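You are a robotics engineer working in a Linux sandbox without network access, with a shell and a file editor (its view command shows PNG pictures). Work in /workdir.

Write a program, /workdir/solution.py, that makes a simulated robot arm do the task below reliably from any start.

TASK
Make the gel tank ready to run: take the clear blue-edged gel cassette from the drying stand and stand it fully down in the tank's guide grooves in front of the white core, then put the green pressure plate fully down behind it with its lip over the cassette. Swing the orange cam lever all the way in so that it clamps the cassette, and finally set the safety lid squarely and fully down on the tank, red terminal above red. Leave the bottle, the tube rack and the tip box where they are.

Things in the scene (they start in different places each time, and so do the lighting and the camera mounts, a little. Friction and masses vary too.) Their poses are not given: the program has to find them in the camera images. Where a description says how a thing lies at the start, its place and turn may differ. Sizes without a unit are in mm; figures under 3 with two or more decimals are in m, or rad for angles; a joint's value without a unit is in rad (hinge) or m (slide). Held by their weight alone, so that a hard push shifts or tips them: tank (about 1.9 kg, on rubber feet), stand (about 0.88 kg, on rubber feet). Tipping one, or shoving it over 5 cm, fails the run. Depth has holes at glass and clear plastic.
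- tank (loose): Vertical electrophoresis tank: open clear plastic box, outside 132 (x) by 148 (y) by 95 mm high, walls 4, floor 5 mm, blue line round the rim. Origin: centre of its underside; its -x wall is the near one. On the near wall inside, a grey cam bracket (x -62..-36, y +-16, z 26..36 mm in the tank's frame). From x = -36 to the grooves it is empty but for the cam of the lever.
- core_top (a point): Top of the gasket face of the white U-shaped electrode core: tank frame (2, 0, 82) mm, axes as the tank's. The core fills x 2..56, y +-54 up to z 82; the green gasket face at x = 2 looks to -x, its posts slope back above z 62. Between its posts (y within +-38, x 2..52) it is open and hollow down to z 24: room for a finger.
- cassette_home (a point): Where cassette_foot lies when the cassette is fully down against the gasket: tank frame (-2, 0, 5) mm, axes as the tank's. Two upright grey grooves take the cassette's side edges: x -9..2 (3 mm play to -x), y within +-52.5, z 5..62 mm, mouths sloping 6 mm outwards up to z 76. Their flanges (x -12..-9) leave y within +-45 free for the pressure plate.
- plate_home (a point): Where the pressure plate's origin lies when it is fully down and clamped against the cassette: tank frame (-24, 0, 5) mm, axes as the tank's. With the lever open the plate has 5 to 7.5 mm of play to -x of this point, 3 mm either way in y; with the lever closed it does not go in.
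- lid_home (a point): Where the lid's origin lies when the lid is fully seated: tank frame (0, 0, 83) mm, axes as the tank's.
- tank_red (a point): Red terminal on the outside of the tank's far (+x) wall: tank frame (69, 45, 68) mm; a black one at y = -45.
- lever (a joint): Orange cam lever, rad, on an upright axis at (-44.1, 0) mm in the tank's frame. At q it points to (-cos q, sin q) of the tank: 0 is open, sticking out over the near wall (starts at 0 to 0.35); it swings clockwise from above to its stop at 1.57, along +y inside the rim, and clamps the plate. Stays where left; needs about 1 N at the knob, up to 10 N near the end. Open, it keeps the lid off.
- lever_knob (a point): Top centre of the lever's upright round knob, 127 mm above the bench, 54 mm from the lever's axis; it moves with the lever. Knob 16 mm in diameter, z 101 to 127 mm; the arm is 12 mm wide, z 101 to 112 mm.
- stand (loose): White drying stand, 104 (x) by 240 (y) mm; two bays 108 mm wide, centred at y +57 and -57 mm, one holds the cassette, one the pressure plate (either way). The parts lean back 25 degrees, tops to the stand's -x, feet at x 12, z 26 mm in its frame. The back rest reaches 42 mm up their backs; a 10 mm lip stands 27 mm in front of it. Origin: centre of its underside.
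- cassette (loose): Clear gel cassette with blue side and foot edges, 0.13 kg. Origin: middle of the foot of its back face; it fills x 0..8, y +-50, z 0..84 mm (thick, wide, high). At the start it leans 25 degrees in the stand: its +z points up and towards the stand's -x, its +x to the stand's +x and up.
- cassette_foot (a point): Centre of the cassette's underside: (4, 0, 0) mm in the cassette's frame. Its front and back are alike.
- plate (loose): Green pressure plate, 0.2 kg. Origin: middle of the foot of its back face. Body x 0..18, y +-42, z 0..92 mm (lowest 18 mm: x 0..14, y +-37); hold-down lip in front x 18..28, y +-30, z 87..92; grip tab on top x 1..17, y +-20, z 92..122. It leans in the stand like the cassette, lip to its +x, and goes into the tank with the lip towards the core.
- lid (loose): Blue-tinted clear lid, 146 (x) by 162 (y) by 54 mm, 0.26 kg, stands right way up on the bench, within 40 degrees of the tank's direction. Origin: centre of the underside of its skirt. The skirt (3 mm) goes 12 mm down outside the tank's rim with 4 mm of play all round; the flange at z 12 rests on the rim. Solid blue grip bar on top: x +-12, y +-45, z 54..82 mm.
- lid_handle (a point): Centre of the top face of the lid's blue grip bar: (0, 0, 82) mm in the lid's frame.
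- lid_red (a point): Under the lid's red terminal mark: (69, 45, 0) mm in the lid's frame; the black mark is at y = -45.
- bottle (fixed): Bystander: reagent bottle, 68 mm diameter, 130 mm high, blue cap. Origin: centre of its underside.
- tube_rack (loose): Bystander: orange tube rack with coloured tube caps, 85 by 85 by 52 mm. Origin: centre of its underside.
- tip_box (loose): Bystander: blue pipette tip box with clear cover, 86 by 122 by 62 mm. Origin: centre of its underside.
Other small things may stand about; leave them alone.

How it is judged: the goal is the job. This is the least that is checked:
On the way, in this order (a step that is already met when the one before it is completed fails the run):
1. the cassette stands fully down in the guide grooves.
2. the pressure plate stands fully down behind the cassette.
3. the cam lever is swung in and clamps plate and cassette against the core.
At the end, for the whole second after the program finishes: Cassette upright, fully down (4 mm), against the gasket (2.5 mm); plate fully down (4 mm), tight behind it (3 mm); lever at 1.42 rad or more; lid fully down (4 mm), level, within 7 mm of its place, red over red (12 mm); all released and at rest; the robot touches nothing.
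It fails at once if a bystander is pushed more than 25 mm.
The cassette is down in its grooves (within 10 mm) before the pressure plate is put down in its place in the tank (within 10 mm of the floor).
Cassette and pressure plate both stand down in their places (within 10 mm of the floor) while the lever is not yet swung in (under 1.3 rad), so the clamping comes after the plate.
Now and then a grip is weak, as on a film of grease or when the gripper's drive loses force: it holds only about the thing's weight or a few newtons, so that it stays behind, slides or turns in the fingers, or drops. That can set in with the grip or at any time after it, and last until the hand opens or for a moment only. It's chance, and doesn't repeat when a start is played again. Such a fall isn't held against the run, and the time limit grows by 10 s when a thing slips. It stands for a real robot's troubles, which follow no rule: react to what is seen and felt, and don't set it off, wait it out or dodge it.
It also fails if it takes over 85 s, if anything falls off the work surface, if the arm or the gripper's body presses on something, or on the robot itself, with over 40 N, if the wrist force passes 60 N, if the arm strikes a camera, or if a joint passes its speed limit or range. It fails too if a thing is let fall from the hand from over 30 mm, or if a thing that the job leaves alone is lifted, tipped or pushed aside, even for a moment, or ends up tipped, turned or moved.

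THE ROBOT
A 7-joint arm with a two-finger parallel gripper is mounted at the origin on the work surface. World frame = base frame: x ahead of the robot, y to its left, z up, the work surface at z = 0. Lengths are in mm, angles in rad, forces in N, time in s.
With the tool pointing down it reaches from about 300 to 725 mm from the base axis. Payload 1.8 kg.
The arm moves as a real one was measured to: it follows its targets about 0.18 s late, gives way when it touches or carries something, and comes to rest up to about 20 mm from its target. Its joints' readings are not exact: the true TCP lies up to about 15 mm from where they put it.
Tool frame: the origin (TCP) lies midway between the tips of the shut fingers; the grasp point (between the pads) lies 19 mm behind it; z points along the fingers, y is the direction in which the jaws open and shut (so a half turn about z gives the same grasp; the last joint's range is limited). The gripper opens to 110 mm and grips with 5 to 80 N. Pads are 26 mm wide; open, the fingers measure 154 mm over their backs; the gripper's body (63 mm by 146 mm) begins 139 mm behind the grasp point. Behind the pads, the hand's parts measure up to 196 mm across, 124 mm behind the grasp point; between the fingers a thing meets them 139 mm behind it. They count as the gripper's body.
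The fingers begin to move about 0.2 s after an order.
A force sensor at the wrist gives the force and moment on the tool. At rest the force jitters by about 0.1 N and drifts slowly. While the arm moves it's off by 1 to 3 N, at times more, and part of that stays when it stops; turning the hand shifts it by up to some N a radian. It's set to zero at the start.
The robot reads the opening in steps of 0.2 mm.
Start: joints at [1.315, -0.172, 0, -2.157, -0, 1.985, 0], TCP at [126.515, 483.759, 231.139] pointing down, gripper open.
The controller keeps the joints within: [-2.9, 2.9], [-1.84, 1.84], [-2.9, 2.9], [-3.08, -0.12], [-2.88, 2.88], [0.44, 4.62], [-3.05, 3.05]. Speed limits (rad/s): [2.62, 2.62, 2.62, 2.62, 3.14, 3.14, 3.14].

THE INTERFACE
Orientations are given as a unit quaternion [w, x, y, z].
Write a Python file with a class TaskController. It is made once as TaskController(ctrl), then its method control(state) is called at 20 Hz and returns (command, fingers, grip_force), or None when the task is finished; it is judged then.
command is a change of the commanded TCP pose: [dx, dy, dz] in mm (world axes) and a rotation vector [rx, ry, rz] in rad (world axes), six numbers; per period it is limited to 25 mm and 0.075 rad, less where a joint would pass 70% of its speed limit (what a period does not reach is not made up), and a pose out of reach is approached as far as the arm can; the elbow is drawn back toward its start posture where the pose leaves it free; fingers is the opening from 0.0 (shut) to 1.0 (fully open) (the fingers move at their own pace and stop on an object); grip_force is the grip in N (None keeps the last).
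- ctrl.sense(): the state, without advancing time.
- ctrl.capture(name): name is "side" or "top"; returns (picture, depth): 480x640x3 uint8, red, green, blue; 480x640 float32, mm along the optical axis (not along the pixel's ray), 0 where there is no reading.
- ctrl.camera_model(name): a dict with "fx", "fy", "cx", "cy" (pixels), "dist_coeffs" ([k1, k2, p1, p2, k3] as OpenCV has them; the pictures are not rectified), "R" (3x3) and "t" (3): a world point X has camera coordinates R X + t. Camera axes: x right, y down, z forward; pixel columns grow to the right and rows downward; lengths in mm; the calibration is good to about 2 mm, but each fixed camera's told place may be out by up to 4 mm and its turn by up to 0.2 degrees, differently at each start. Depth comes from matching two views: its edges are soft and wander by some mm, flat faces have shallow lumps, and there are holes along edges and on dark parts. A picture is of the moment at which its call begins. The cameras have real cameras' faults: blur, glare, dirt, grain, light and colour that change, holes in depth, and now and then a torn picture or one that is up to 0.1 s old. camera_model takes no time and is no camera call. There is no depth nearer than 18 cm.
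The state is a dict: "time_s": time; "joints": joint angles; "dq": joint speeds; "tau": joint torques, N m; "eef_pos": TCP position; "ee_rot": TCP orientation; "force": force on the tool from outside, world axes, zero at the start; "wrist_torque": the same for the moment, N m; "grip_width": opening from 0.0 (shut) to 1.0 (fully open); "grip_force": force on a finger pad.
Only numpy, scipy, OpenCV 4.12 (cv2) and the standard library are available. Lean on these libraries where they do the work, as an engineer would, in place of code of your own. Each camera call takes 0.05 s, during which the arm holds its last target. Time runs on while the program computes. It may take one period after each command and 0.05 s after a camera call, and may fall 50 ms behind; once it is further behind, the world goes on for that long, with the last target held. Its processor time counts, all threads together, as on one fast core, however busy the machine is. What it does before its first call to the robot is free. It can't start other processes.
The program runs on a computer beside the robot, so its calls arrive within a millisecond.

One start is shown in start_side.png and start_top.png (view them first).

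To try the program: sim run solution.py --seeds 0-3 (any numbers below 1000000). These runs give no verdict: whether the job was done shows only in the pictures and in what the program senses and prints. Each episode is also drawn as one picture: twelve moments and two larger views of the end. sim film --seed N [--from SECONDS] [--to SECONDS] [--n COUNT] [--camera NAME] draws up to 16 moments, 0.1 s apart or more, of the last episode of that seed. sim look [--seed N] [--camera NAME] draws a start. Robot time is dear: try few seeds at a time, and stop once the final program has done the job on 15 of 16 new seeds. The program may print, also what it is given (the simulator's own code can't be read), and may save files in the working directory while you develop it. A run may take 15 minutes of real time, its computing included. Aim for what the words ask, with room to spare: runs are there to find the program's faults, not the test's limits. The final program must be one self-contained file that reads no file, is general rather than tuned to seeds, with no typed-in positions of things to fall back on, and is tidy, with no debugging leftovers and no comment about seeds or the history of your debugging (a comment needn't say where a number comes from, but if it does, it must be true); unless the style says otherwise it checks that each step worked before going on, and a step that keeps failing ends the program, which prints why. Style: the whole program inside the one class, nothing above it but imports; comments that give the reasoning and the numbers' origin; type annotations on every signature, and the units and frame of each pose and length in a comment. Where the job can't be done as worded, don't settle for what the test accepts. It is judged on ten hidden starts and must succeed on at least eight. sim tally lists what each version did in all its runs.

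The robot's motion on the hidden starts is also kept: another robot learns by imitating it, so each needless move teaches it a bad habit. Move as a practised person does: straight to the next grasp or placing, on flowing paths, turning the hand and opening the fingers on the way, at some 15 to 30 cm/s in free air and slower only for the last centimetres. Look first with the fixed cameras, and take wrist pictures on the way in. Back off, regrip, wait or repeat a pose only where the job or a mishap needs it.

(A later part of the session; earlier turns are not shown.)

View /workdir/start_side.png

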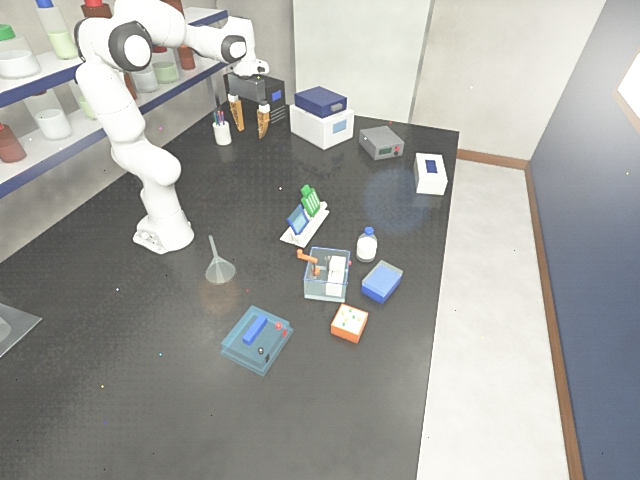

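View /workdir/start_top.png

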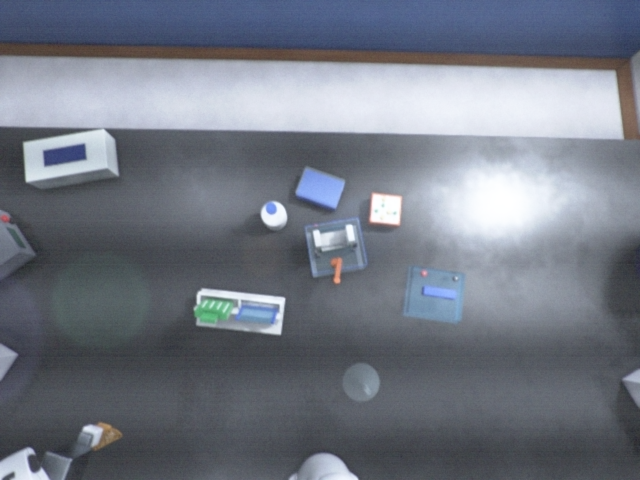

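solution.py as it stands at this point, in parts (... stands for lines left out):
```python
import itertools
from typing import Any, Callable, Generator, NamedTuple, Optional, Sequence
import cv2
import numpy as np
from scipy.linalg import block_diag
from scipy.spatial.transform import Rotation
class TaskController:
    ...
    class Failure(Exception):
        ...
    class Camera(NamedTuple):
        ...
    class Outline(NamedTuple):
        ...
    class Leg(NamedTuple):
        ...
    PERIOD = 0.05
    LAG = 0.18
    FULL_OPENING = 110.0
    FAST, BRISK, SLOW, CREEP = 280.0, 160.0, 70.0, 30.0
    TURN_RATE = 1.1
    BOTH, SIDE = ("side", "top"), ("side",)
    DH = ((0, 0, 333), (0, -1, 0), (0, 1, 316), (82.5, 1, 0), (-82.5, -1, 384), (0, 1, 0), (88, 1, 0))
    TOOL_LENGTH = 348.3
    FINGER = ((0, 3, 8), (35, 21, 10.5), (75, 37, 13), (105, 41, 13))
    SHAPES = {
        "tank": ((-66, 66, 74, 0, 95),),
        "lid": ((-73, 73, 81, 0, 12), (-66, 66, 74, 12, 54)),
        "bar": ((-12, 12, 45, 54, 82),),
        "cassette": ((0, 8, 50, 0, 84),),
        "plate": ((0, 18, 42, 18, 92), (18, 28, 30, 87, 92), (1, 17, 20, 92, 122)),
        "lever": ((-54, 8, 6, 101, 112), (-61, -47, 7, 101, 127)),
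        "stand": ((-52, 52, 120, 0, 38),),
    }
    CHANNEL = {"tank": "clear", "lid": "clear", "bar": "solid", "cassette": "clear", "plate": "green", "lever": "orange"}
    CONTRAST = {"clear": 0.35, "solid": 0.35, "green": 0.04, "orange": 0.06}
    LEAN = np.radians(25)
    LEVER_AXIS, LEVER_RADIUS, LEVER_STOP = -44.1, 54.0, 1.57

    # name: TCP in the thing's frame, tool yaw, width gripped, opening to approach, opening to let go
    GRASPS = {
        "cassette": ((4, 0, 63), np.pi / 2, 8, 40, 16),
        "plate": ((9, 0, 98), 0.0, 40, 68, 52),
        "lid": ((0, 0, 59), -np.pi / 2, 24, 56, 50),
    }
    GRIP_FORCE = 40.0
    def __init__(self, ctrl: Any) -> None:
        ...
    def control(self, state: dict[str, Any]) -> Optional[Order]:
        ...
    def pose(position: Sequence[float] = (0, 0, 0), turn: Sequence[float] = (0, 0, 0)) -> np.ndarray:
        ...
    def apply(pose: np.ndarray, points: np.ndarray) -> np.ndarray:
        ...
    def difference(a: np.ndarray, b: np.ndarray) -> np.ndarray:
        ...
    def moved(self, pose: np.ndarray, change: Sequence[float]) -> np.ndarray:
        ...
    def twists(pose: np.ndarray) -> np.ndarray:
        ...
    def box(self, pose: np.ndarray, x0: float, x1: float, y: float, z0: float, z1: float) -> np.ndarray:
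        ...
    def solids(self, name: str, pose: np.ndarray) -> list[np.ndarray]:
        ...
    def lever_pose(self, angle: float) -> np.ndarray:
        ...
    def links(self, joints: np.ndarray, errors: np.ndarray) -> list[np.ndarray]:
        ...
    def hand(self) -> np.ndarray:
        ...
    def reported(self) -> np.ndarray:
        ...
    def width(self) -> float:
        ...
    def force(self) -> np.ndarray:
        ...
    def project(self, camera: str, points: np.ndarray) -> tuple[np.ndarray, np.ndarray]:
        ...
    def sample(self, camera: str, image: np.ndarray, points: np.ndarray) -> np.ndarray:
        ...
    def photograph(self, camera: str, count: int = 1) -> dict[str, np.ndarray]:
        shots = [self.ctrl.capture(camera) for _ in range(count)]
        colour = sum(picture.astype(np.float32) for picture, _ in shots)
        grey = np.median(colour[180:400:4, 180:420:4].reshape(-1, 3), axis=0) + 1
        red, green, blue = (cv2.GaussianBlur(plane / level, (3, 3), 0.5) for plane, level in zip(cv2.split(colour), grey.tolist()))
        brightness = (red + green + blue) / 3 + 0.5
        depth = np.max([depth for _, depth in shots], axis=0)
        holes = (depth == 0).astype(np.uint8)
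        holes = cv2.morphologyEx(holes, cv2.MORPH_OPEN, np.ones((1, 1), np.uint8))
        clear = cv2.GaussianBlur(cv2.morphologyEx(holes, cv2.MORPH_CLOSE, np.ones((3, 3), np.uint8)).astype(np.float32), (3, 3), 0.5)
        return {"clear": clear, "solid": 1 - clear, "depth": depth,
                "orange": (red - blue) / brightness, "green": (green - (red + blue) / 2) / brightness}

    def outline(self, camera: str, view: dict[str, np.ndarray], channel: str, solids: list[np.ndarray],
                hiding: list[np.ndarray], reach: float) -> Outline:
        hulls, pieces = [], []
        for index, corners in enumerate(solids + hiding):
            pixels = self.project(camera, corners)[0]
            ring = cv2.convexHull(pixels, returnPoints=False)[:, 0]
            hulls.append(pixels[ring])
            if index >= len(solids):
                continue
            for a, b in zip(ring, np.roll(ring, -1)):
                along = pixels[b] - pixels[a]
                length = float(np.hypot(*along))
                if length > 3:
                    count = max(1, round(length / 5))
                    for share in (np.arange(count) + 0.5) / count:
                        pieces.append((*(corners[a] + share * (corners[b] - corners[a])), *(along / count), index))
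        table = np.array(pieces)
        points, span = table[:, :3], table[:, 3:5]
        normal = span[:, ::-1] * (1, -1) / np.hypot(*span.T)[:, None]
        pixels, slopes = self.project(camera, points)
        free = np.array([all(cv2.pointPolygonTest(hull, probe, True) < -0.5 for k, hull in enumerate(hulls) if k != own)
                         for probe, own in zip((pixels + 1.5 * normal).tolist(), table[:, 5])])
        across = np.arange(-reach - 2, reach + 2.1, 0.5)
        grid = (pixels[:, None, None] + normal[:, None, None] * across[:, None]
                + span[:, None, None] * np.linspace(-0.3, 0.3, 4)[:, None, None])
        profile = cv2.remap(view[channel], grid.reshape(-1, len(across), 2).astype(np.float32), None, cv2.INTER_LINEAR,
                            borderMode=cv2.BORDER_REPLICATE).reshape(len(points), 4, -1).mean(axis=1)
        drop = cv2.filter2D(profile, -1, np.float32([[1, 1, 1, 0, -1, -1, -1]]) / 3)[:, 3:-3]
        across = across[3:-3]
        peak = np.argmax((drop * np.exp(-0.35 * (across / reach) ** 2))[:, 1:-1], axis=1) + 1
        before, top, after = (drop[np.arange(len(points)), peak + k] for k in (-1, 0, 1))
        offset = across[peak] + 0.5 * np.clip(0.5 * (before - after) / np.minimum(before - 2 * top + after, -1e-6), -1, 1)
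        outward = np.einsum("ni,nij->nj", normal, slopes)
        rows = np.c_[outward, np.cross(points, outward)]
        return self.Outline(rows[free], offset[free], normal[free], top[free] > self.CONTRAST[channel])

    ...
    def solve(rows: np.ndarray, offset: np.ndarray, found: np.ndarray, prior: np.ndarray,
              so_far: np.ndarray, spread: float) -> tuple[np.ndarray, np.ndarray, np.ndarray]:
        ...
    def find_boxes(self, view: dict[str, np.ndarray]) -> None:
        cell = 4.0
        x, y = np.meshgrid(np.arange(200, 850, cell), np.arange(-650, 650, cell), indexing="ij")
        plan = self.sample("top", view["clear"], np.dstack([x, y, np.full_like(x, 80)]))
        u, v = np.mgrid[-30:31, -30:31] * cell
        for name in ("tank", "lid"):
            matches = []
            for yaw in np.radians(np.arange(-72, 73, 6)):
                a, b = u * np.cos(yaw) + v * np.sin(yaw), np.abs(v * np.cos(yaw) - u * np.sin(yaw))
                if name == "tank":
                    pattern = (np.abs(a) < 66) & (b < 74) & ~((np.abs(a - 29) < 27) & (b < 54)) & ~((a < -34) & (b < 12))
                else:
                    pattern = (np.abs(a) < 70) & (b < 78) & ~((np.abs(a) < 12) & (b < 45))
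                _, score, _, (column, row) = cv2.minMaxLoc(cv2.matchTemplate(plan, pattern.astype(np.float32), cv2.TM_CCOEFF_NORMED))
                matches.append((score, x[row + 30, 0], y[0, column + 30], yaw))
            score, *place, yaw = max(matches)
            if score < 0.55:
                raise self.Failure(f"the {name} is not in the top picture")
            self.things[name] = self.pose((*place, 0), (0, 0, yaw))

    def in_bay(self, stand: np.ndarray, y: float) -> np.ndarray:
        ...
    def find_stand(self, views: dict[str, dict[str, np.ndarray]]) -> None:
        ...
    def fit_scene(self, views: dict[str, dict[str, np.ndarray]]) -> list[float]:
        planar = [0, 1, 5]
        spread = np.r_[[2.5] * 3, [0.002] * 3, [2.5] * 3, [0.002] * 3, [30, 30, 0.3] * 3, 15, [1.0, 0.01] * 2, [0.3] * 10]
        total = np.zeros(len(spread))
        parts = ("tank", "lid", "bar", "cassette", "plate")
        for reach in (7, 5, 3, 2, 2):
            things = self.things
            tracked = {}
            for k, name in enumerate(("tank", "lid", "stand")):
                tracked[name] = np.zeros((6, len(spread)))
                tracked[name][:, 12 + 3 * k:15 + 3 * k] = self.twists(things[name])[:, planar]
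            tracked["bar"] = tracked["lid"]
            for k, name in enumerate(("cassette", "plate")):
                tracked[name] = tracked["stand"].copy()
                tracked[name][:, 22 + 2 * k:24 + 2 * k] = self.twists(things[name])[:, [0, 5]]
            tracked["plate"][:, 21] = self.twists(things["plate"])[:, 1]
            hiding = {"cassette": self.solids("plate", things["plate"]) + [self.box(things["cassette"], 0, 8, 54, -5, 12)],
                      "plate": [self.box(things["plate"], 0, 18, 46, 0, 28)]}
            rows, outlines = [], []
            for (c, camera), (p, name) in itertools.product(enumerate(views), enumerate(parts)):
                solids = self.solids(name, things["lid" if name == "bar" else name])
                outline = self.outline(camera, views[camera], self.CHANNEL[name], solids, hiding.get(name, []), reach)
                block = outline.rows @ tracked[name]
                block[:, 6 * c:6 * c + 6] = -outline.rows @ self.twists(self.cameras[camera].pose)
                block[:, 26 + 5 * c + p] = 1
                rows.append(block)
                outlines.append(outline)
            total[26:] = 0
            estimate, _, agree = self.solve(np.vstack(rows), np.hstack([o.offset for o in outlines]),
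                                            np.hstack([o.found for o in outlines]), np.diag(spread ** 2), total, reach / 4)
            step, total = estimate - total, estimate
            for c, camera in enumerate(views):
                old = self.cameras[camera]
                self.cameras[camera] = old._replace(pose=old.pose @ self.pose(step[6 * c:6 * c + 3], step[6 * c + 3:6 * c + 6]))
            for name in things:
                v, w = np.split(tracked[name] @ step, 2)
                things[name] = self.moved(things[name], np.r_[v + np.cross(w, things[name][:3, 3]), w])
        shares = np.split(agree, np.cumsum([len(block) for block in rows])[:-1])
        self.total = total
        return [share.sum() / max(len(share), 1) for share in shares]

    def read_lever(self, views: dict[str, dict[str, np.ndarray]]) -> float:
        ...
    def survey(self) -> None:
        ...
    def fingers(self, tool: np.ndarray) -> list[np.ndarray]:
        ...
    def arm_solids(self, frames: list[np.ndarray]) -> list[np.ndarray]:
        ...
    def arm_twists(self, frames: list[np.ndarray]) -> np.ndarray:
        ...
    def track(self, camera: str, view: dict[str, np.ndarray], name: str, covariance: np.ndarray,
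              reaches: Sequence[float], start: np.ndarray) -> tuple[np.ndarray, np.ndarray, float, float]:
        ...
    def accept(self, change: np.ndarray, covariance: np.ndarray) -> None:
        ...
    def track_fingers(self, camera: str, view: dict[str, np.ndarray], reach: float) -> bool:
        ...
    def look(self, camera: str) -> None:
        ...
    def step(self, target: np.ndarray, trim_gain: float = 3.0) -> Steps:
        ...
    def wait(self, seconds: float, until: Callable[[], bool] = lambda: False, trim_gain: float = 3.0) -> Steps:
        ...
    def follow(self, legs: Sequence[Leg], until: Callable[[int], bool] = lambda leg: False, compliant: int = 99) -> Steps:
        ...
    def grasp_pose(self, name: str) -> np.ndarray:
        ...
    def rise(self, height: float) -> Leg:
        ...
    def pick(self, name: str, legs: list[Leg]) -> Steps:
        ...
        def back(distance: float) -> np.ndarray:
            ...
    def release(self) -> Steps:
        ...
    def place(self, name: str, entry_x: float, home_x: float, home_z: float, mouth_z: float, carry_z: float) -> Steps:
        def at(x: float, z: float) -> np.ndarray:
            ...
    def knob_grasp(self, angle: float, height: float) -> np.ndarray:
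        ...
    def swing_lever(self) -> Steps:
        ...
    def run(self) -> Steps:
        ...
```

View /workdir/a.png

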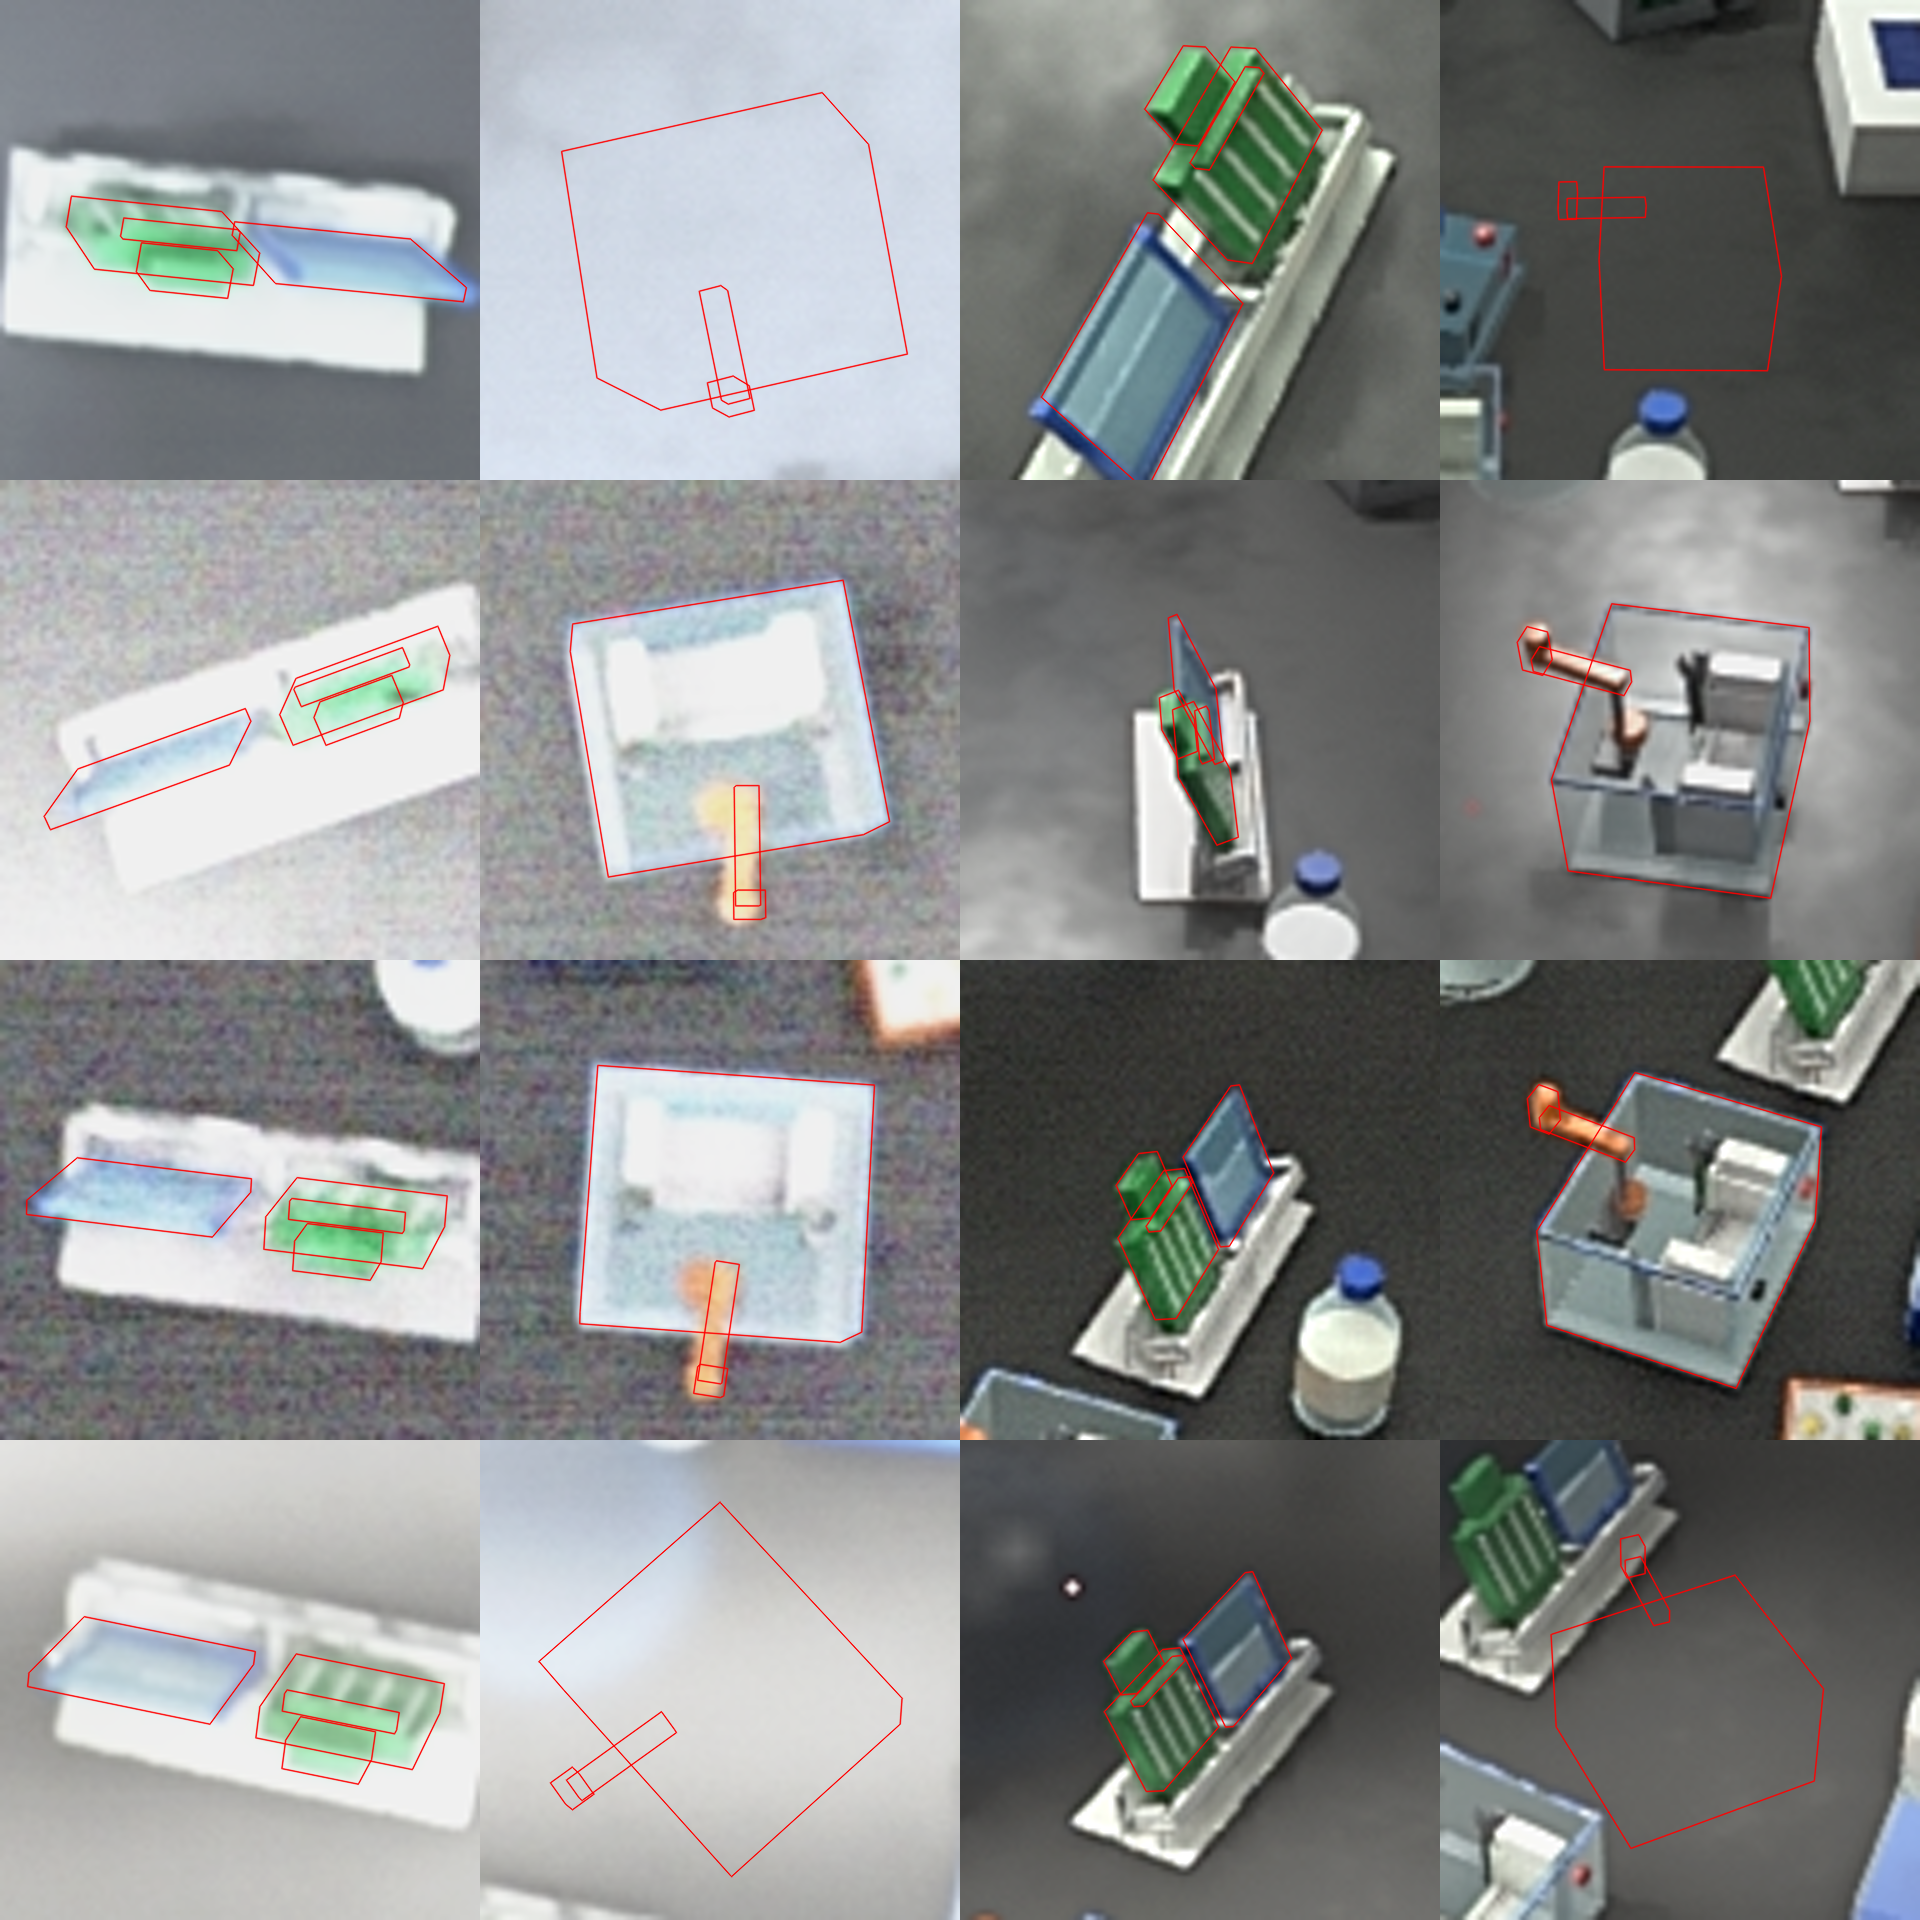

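```bash
cd /workdir; python3 - <<'E'
s=open('solution.py').read()
s=s.replace('''np.full_like(x, 80)]))
''','''np.full_like(x, 80)]))
        plan[::2] += 0.1  # stripes, so that the normalised score is defined on empty bench
''')
open('solution.py','w').write(s)
s=open('t3.py').read()
s=s[:s.index('    if k in(1')]+'''    H={c:np.dstack([255-200*np.all([x[1]==0 for x in d[c][:3]],0)]*3).astype(np.uint8) for c in('top','side')}
    if k in(0,1,4,6,7,9):
      ims.append(np.hstack([crop(t,I,c,t.apply(t.things['cassette'],[0,0,42]),t.solids('cassette',t.things['cassette']),26,7) for c in('top','side') for I in (d[c][0][0],H[c])]))
  cv2.imwrite('a.png',np.vstack(ims))
'''
open('t3.py','w').write(s)
E
OMP_NUM_THREADS=1 python3 t3.py
```

View /workdir/a.png

```text
0 0.14 [0.94 0.93 0.9  1.   1.   0.95 0.94 1.   0.94 0.85] 0.06 [-9.52 -0.74 -0.01  0.43 -0.   -0.11  0.1  -0.27 -0.21 -0.52  0.12 -0.01 -0.2  -0.3  -0.67] [-7.29  1.03  1.92]
1 0.14 [0.79 0.68 1.   0.71 0.88 0.98 1.   1.   0.89 1.  ] 0.03 [-0.03 -0.29  0.   -0.15 -0.    0.02  0.13 -0.19 -0.27 -0.47  0.17 -0.03 -0.14 -0.33 -0.78] [-10.28   0.88   1.76]
2 0.14 [0.95 1.   1.   0.77 0.83 0.98 1.   1.   0.89 0.67] -0.03 [ 3.11 -0.89  0.    0.93  0.01 -0.13  0.01 -0.41 -0.57 -0.36  0.15  0.07 -0.27 -0.27 -0.56] [-9.6   0.48  0.99]
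3 0.14 [0.75 0.7  0.9  0.82 0.88 0.98 1.   0.94 0.89 1.  ] 0.01 [ 9.33 -0.46 -0.    0.46 -0.   -0.11  0.09 -0.26 -0.22 -0.15  0.15 -0.01 -0.09 -0.32 -0.58] [-7.02  4.97  7.25]
4 0.13 [0.84 0.96 0.8  0.73 0.94 0.95 1.   0.95 0.95 1.  ] 0.05 [-0.11 -0.2   0.    0.4  -0.    0.    0.01 -0.15 -0.64 -0.21  0.1   0.09 -0.25 -0.26 -0.17] [-3.48 -3.21 -3.38]
5 0.13 [0.81 0.69 1.   0.77 1.   0.98 1.   1.   0.94 0.92] 0.11 [-11.67  -0.23   0.     0.27  -0.    -0.07   0.15  -0.3   -0.67  -0.24   0.08  -0.04  -0.2   -0.51  -0.67] [-6.81 -0.64 -0.55]
6 0.14 [0.89 0.98 1.   1.   1.   0.98 1.   1.   0.79 0.6 ] 0.17 [-6.66 -0.11 -0.   -0.06  0.   -0.11  0.01 -0.4  -0.21 -0.26  0.16  0.17 -0.29 -0.3  -0.36] [-7.52 -0.82  0.36]
7 0.14 [0.92 1.   1.   1.   1.   0.98 1.   1.   0.78 1.  ] 0.08 [ 0.61  0.16  0.   -0.16 -0.   -0.16 -0.01 -0.42 -0.53  0.07  0.18  0.02 -0.15 -0.43 -0.63] [-10.85   3.36   4.7 ]
8 0.15 [0.94 1.   1.   1.   0.92 1.   1.   1.   0.79 1.  ] 0.18 [ 5.72 -0.27 -0.    0.31  0.   -0.18  0.   -0.39 -0.37  0.13  0.24  0.03 -0.07 -0.3  -0.8 ] [-11.8   -3.19  -3.79]
9 0.15 [0.79 0.68 0.9  0.69 0.81 0.98 0.98 0.94 0.9  0.93] 0.28 [-7.32 -0.98 -0.    1.   -0.   -0.11  0.08 -0.25 -0.31 -0.16  0.06 -0.06 -0.21 -0.34 -0.21] [-11.91  -0.33   0.73]
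10 0.15 [0.95 0.98 1.   1.   1.   0.95 0.94 0.94 0.84 1.  ] 0.14 [ 3.43 -0.34 -0.    0.47 -0.   -0.1   0.02 -0.26 -0.54  0.31  0.18  0.08 -0.15 -0.45 -0.81] [-15.5   -3.04  -3.11]
11 0.15 [0.97 0.97 0.9  0.5  0.88 0.95 0.75 1.   0.8  0.86] 0.27 [-9.16 -1.04 -0.    0.46 -0.01 -0.12  0.1  -0.21 -0.43 -0.49  0.13  0.11 -0.05 -0.37 -0.68] [-9.88  0.25  1.37]
```

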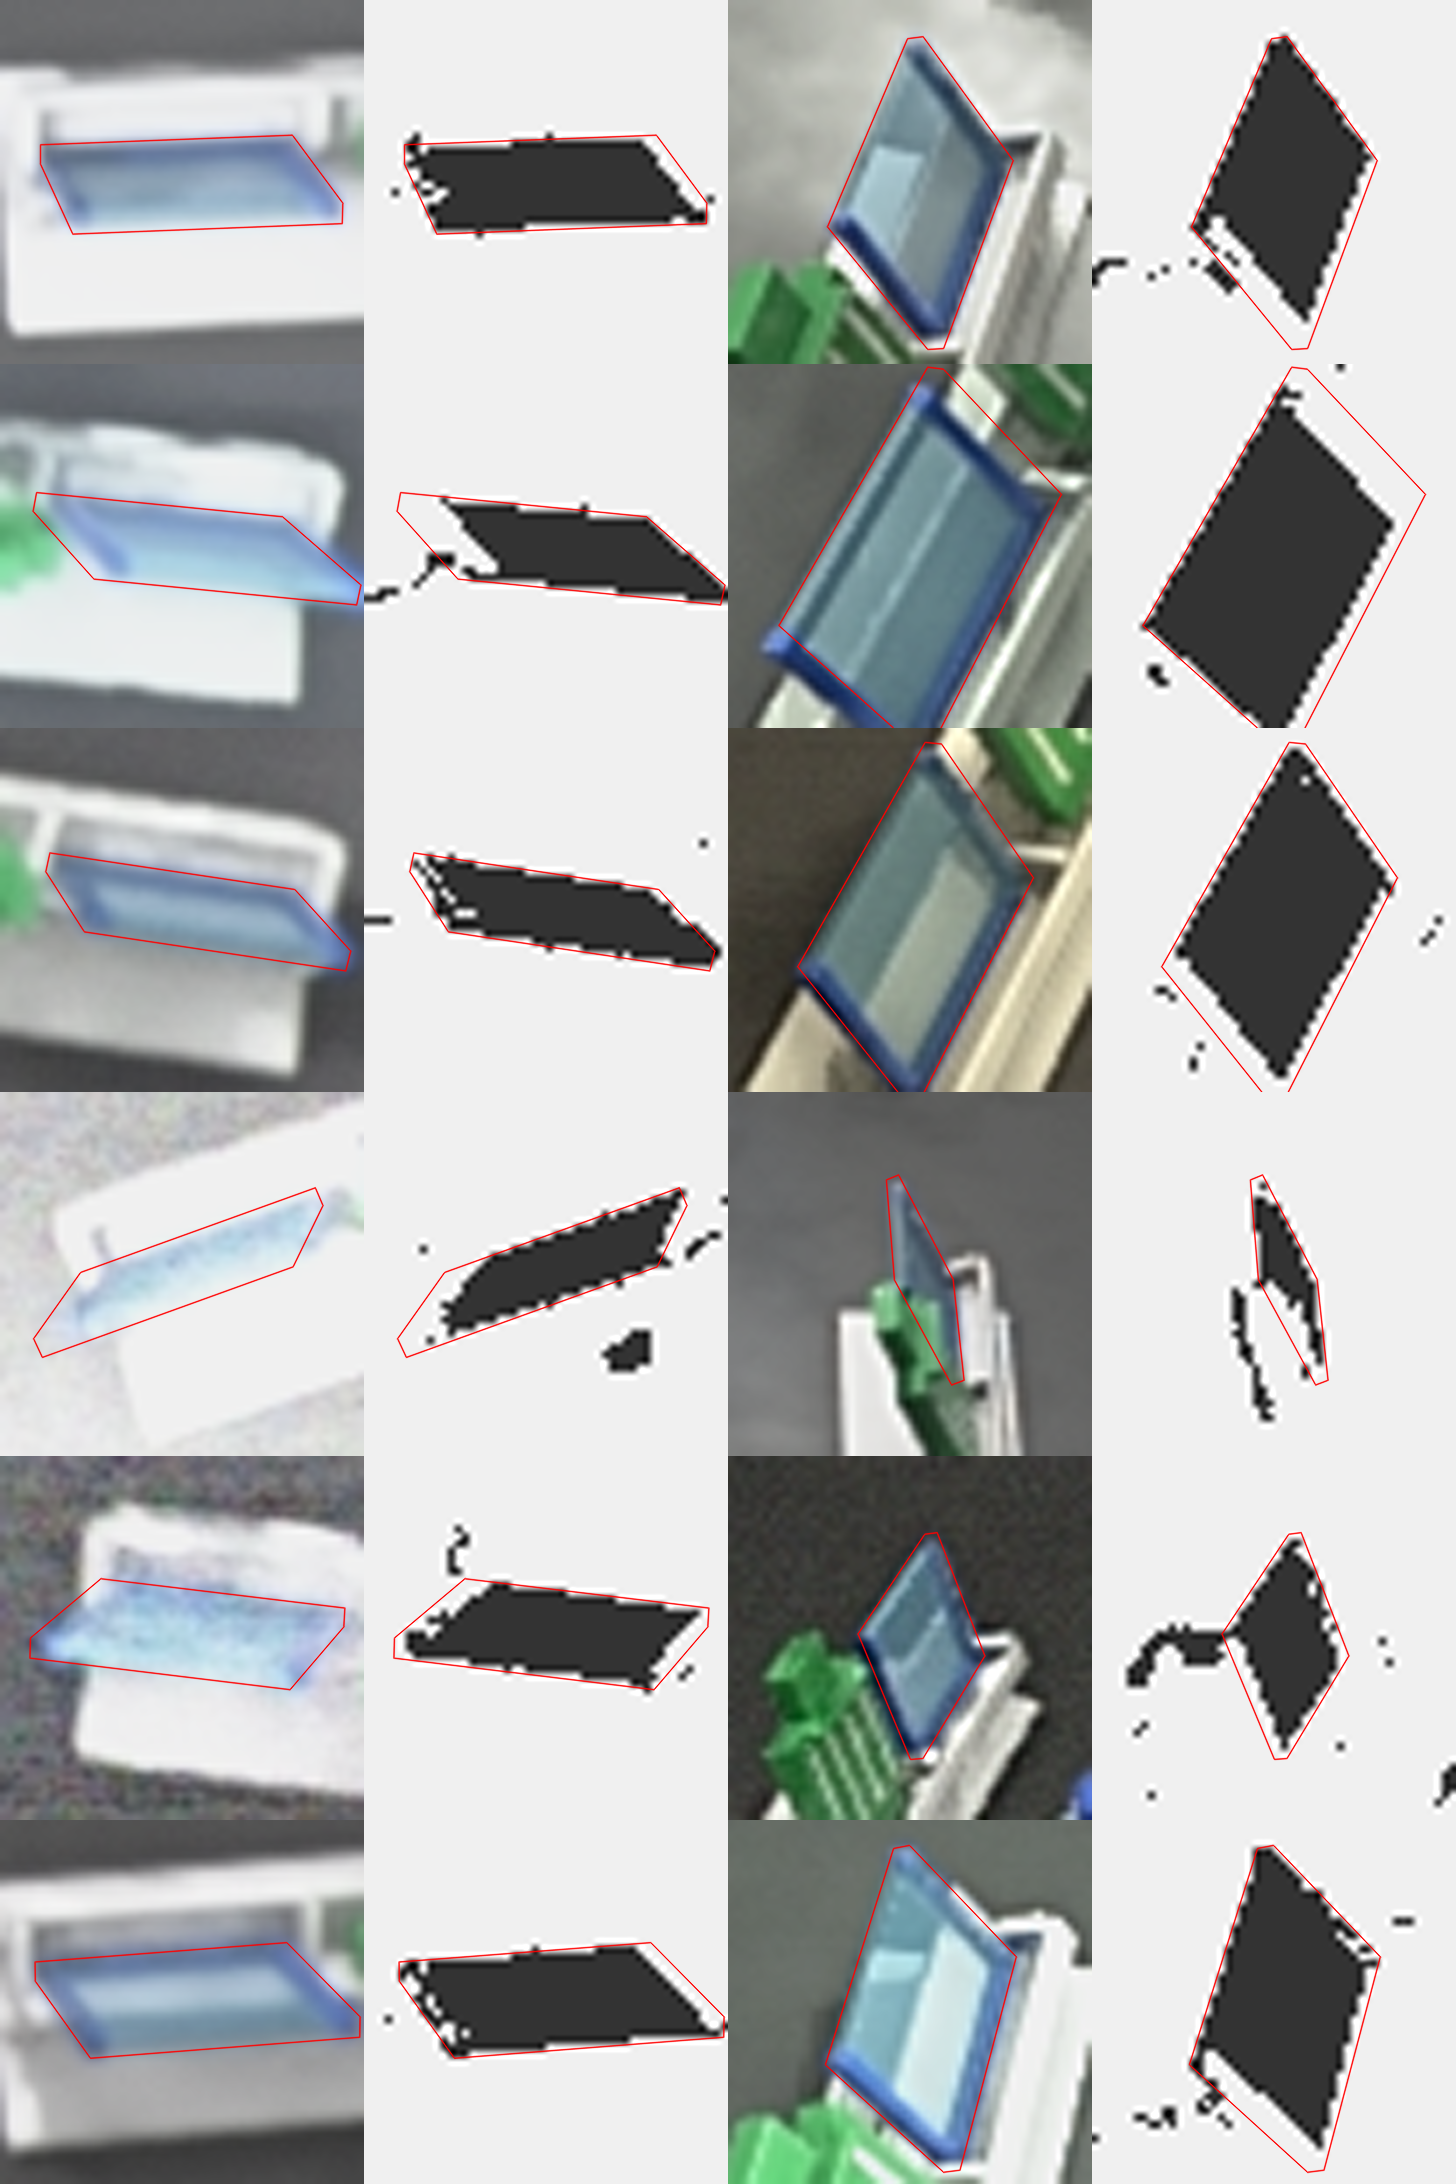

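```bash
cd /workdir; python3 - <<'E'
s=open('solution.py').read()
a=s.index("        holes = (depth == 0)"); b=s.index("    def outline(")
s=s[:a]+'''        holes = sum(cv2.morphologyEx((depth == 0).astype(np.float32), cv2.MORPH_CLOSE, np.ones((3, 3))) for _, depth in shots)
        clear = cv2.GaussianBlur(holes / count, (3, 3), 0.5)
        orange = (red - blue) / brightness
        return {"clear": clear, "solid": 1 - clear, "depth": depth,
                "orange": orange, "blue": -orange, "green": (green - (red + blue) / 2) / brightness}

'''+s[b:]
s=s.replace('"cassette": "clear"','"cassette": "blue"').replace('"orange": 0.06}','"orange": 0.06, "blue": 0.04}').replace('''self.solids("plate", things["plate"]) + [self.box(things["cassette"], 0, 8, 54, -5, 12)]''','''self.solids("plate", things["plate"])''')
open('solution.py','w').write(s)
s=open('t3.py').read()
s=s.replace("H={c:np.dstack([255-200*np.all([x[1]==0 for x in d[c][:3]],0)]*3).astype(np.uint8) for c in('top','side')}","H={c:np.dstack([(60+300*t.photograph(c,3)['blue']).clip(0,255)]*3).astype(np.uint8) for c in('top','side')}").replace('0,1,4,6,7,9','1,2,5,6,10')
open('t3.py','w').write(s)
E
OMP_NUM_THREADS=1 python3 t3.py
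```

View /workdir/a.png

```text
0 0.14 [0.94 0.93 0.8  1.   1.   0.88 0.85 0.95 1.   0.85] 0.06 [-9.16 -0.47 -0.    0.12 -0.   -0.04  0.12 -0.29 -0.43 -0.55  0.4   0.38 -0.59 -0.69 -0.53] [-7.65  0.89  1.94]
1 0.13 [0.76 0.68 0.9  1.   0.94 0.98 0.96 1.   0.9  1.  ] 0.04 [-7.98 -0.28  0.   -0.17 -0.    0.09  0.13 -0.21  0.03 -0.56  0.44  0.41 -0.48 -0.19 -0.66] [-10.48   0.12   0.79]
2 0.13 [0.95 1.   1.   0.94 0.75 0.95 1.   1.   0.95 0.67] -0.03 [12.4  -0.56 -0.    0.39  0.01 -0.08  0.02 -0.42 -0.4  -0.34  0.53  0.47 -0.63 -0.9  -0.52] [-10.11   0.35   0.78]
3 0.13 [0.75 0.67 0.9  1.   0.88 0.98 1.   0.94 1.   1.  ] 0.01 [ 2.   -0.35 -0.    0.42 -0.   -0.05  0.06 -0.29  0.05 -0.27  0.41  0.4  -0.64 -0.3  -0.53] [-7.38  4.47  6.5 ]
4 0.13 [0.82 0.96 0.7  1.   0.94 0.95 1.   1.   0.95 1.  ] 0.05 [ 1.84 -0.23  0.    0.42 -0.    0.07  0.07 -0.13 -0.01 -0.17  0.45  0.51 -0.6  -0.07 -0.19] [-1.25 -3.34 -4.2 ]
5 0.13 [0.75 0.69 1.   1.   1.   0.95 1.   0.94 1.   0.92] 0.10 [-9.33 -0.27 -0.    0.3  -0.    0.05  0.14 -0.32  0.13 -0.26  0.35  0.36 -0.66 -0.2  -0.71] [-6.56 -1.   -1.05]
6 0.13 [0.87 0.98 1.   0.89 1.   0.95 1.   1.   0.68 0.6 ] 0.16 [ 3.54 -0.06 -0.   -0.03  0.   -0.07  0.01 -0.41 -0.   -0.28  0.51  0.51 -0.69 -0.97 -0.36] [-7.02 -1.27 -0.32]
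7 0.14 [0.89 0.96 1.   1.   1.   0.95 1.   0.95 0.79 1.  ] 0.08 [ 4.95  0.18 -0.    0.    0.    0.    0.02 -0.45  0.33  0.01  0.49  0.54 -0.63 -0.11 -0.68] [-10.99   2.16   3.77]
8 0.14 [0.94 1.   1.   1.   0.92 0.98 0.98 1.   0.9  1.  ] 0.17 [ 6.12  0.28  0.01 -0.1  -0.   -0.15 -0.   -0.41  0.17  0.13  0.47  0.52 -0.6  -0.41 -0.76] [-10.67  -3.64  -4.45]
9 0.15 [0.79 0.71 0.8  0.9  0.88 0.9  0.98 1.   1.   0.93] 0.27 [-7.67 -0.21  0.    0.45 -0.01 -0.05  0.07 -0.25  0.19 -0.22  0.46  0.37 -0.64 -0.07 -0.19] [-12.14  -0.81   0.06]
10 0.15 [0.95 0.98 1.   1.   1.   0.98 0.94 1.   0.65 1.  ] 0.13 [ 9.43  0.14  0.   -0.   -0.   -0.01  0.01 -0.27  0.38  0.31  0.51  0.48 -0.59 -0.1  -0.84] [-15.74  -3.72  -4.06]
11 0.14 [0.92 0.93 0.9  1.   0.88 0.93 0.79 0.94 0.95 0.86] 0.28 [ 7.21 -0.46  0.   -0.02 -0.    0.02  0.12 -0.23 -0.35 -0.43  0.38  0.56 -0.4  -0.76 -0.67] [-8.97  0.13  1.17]
```

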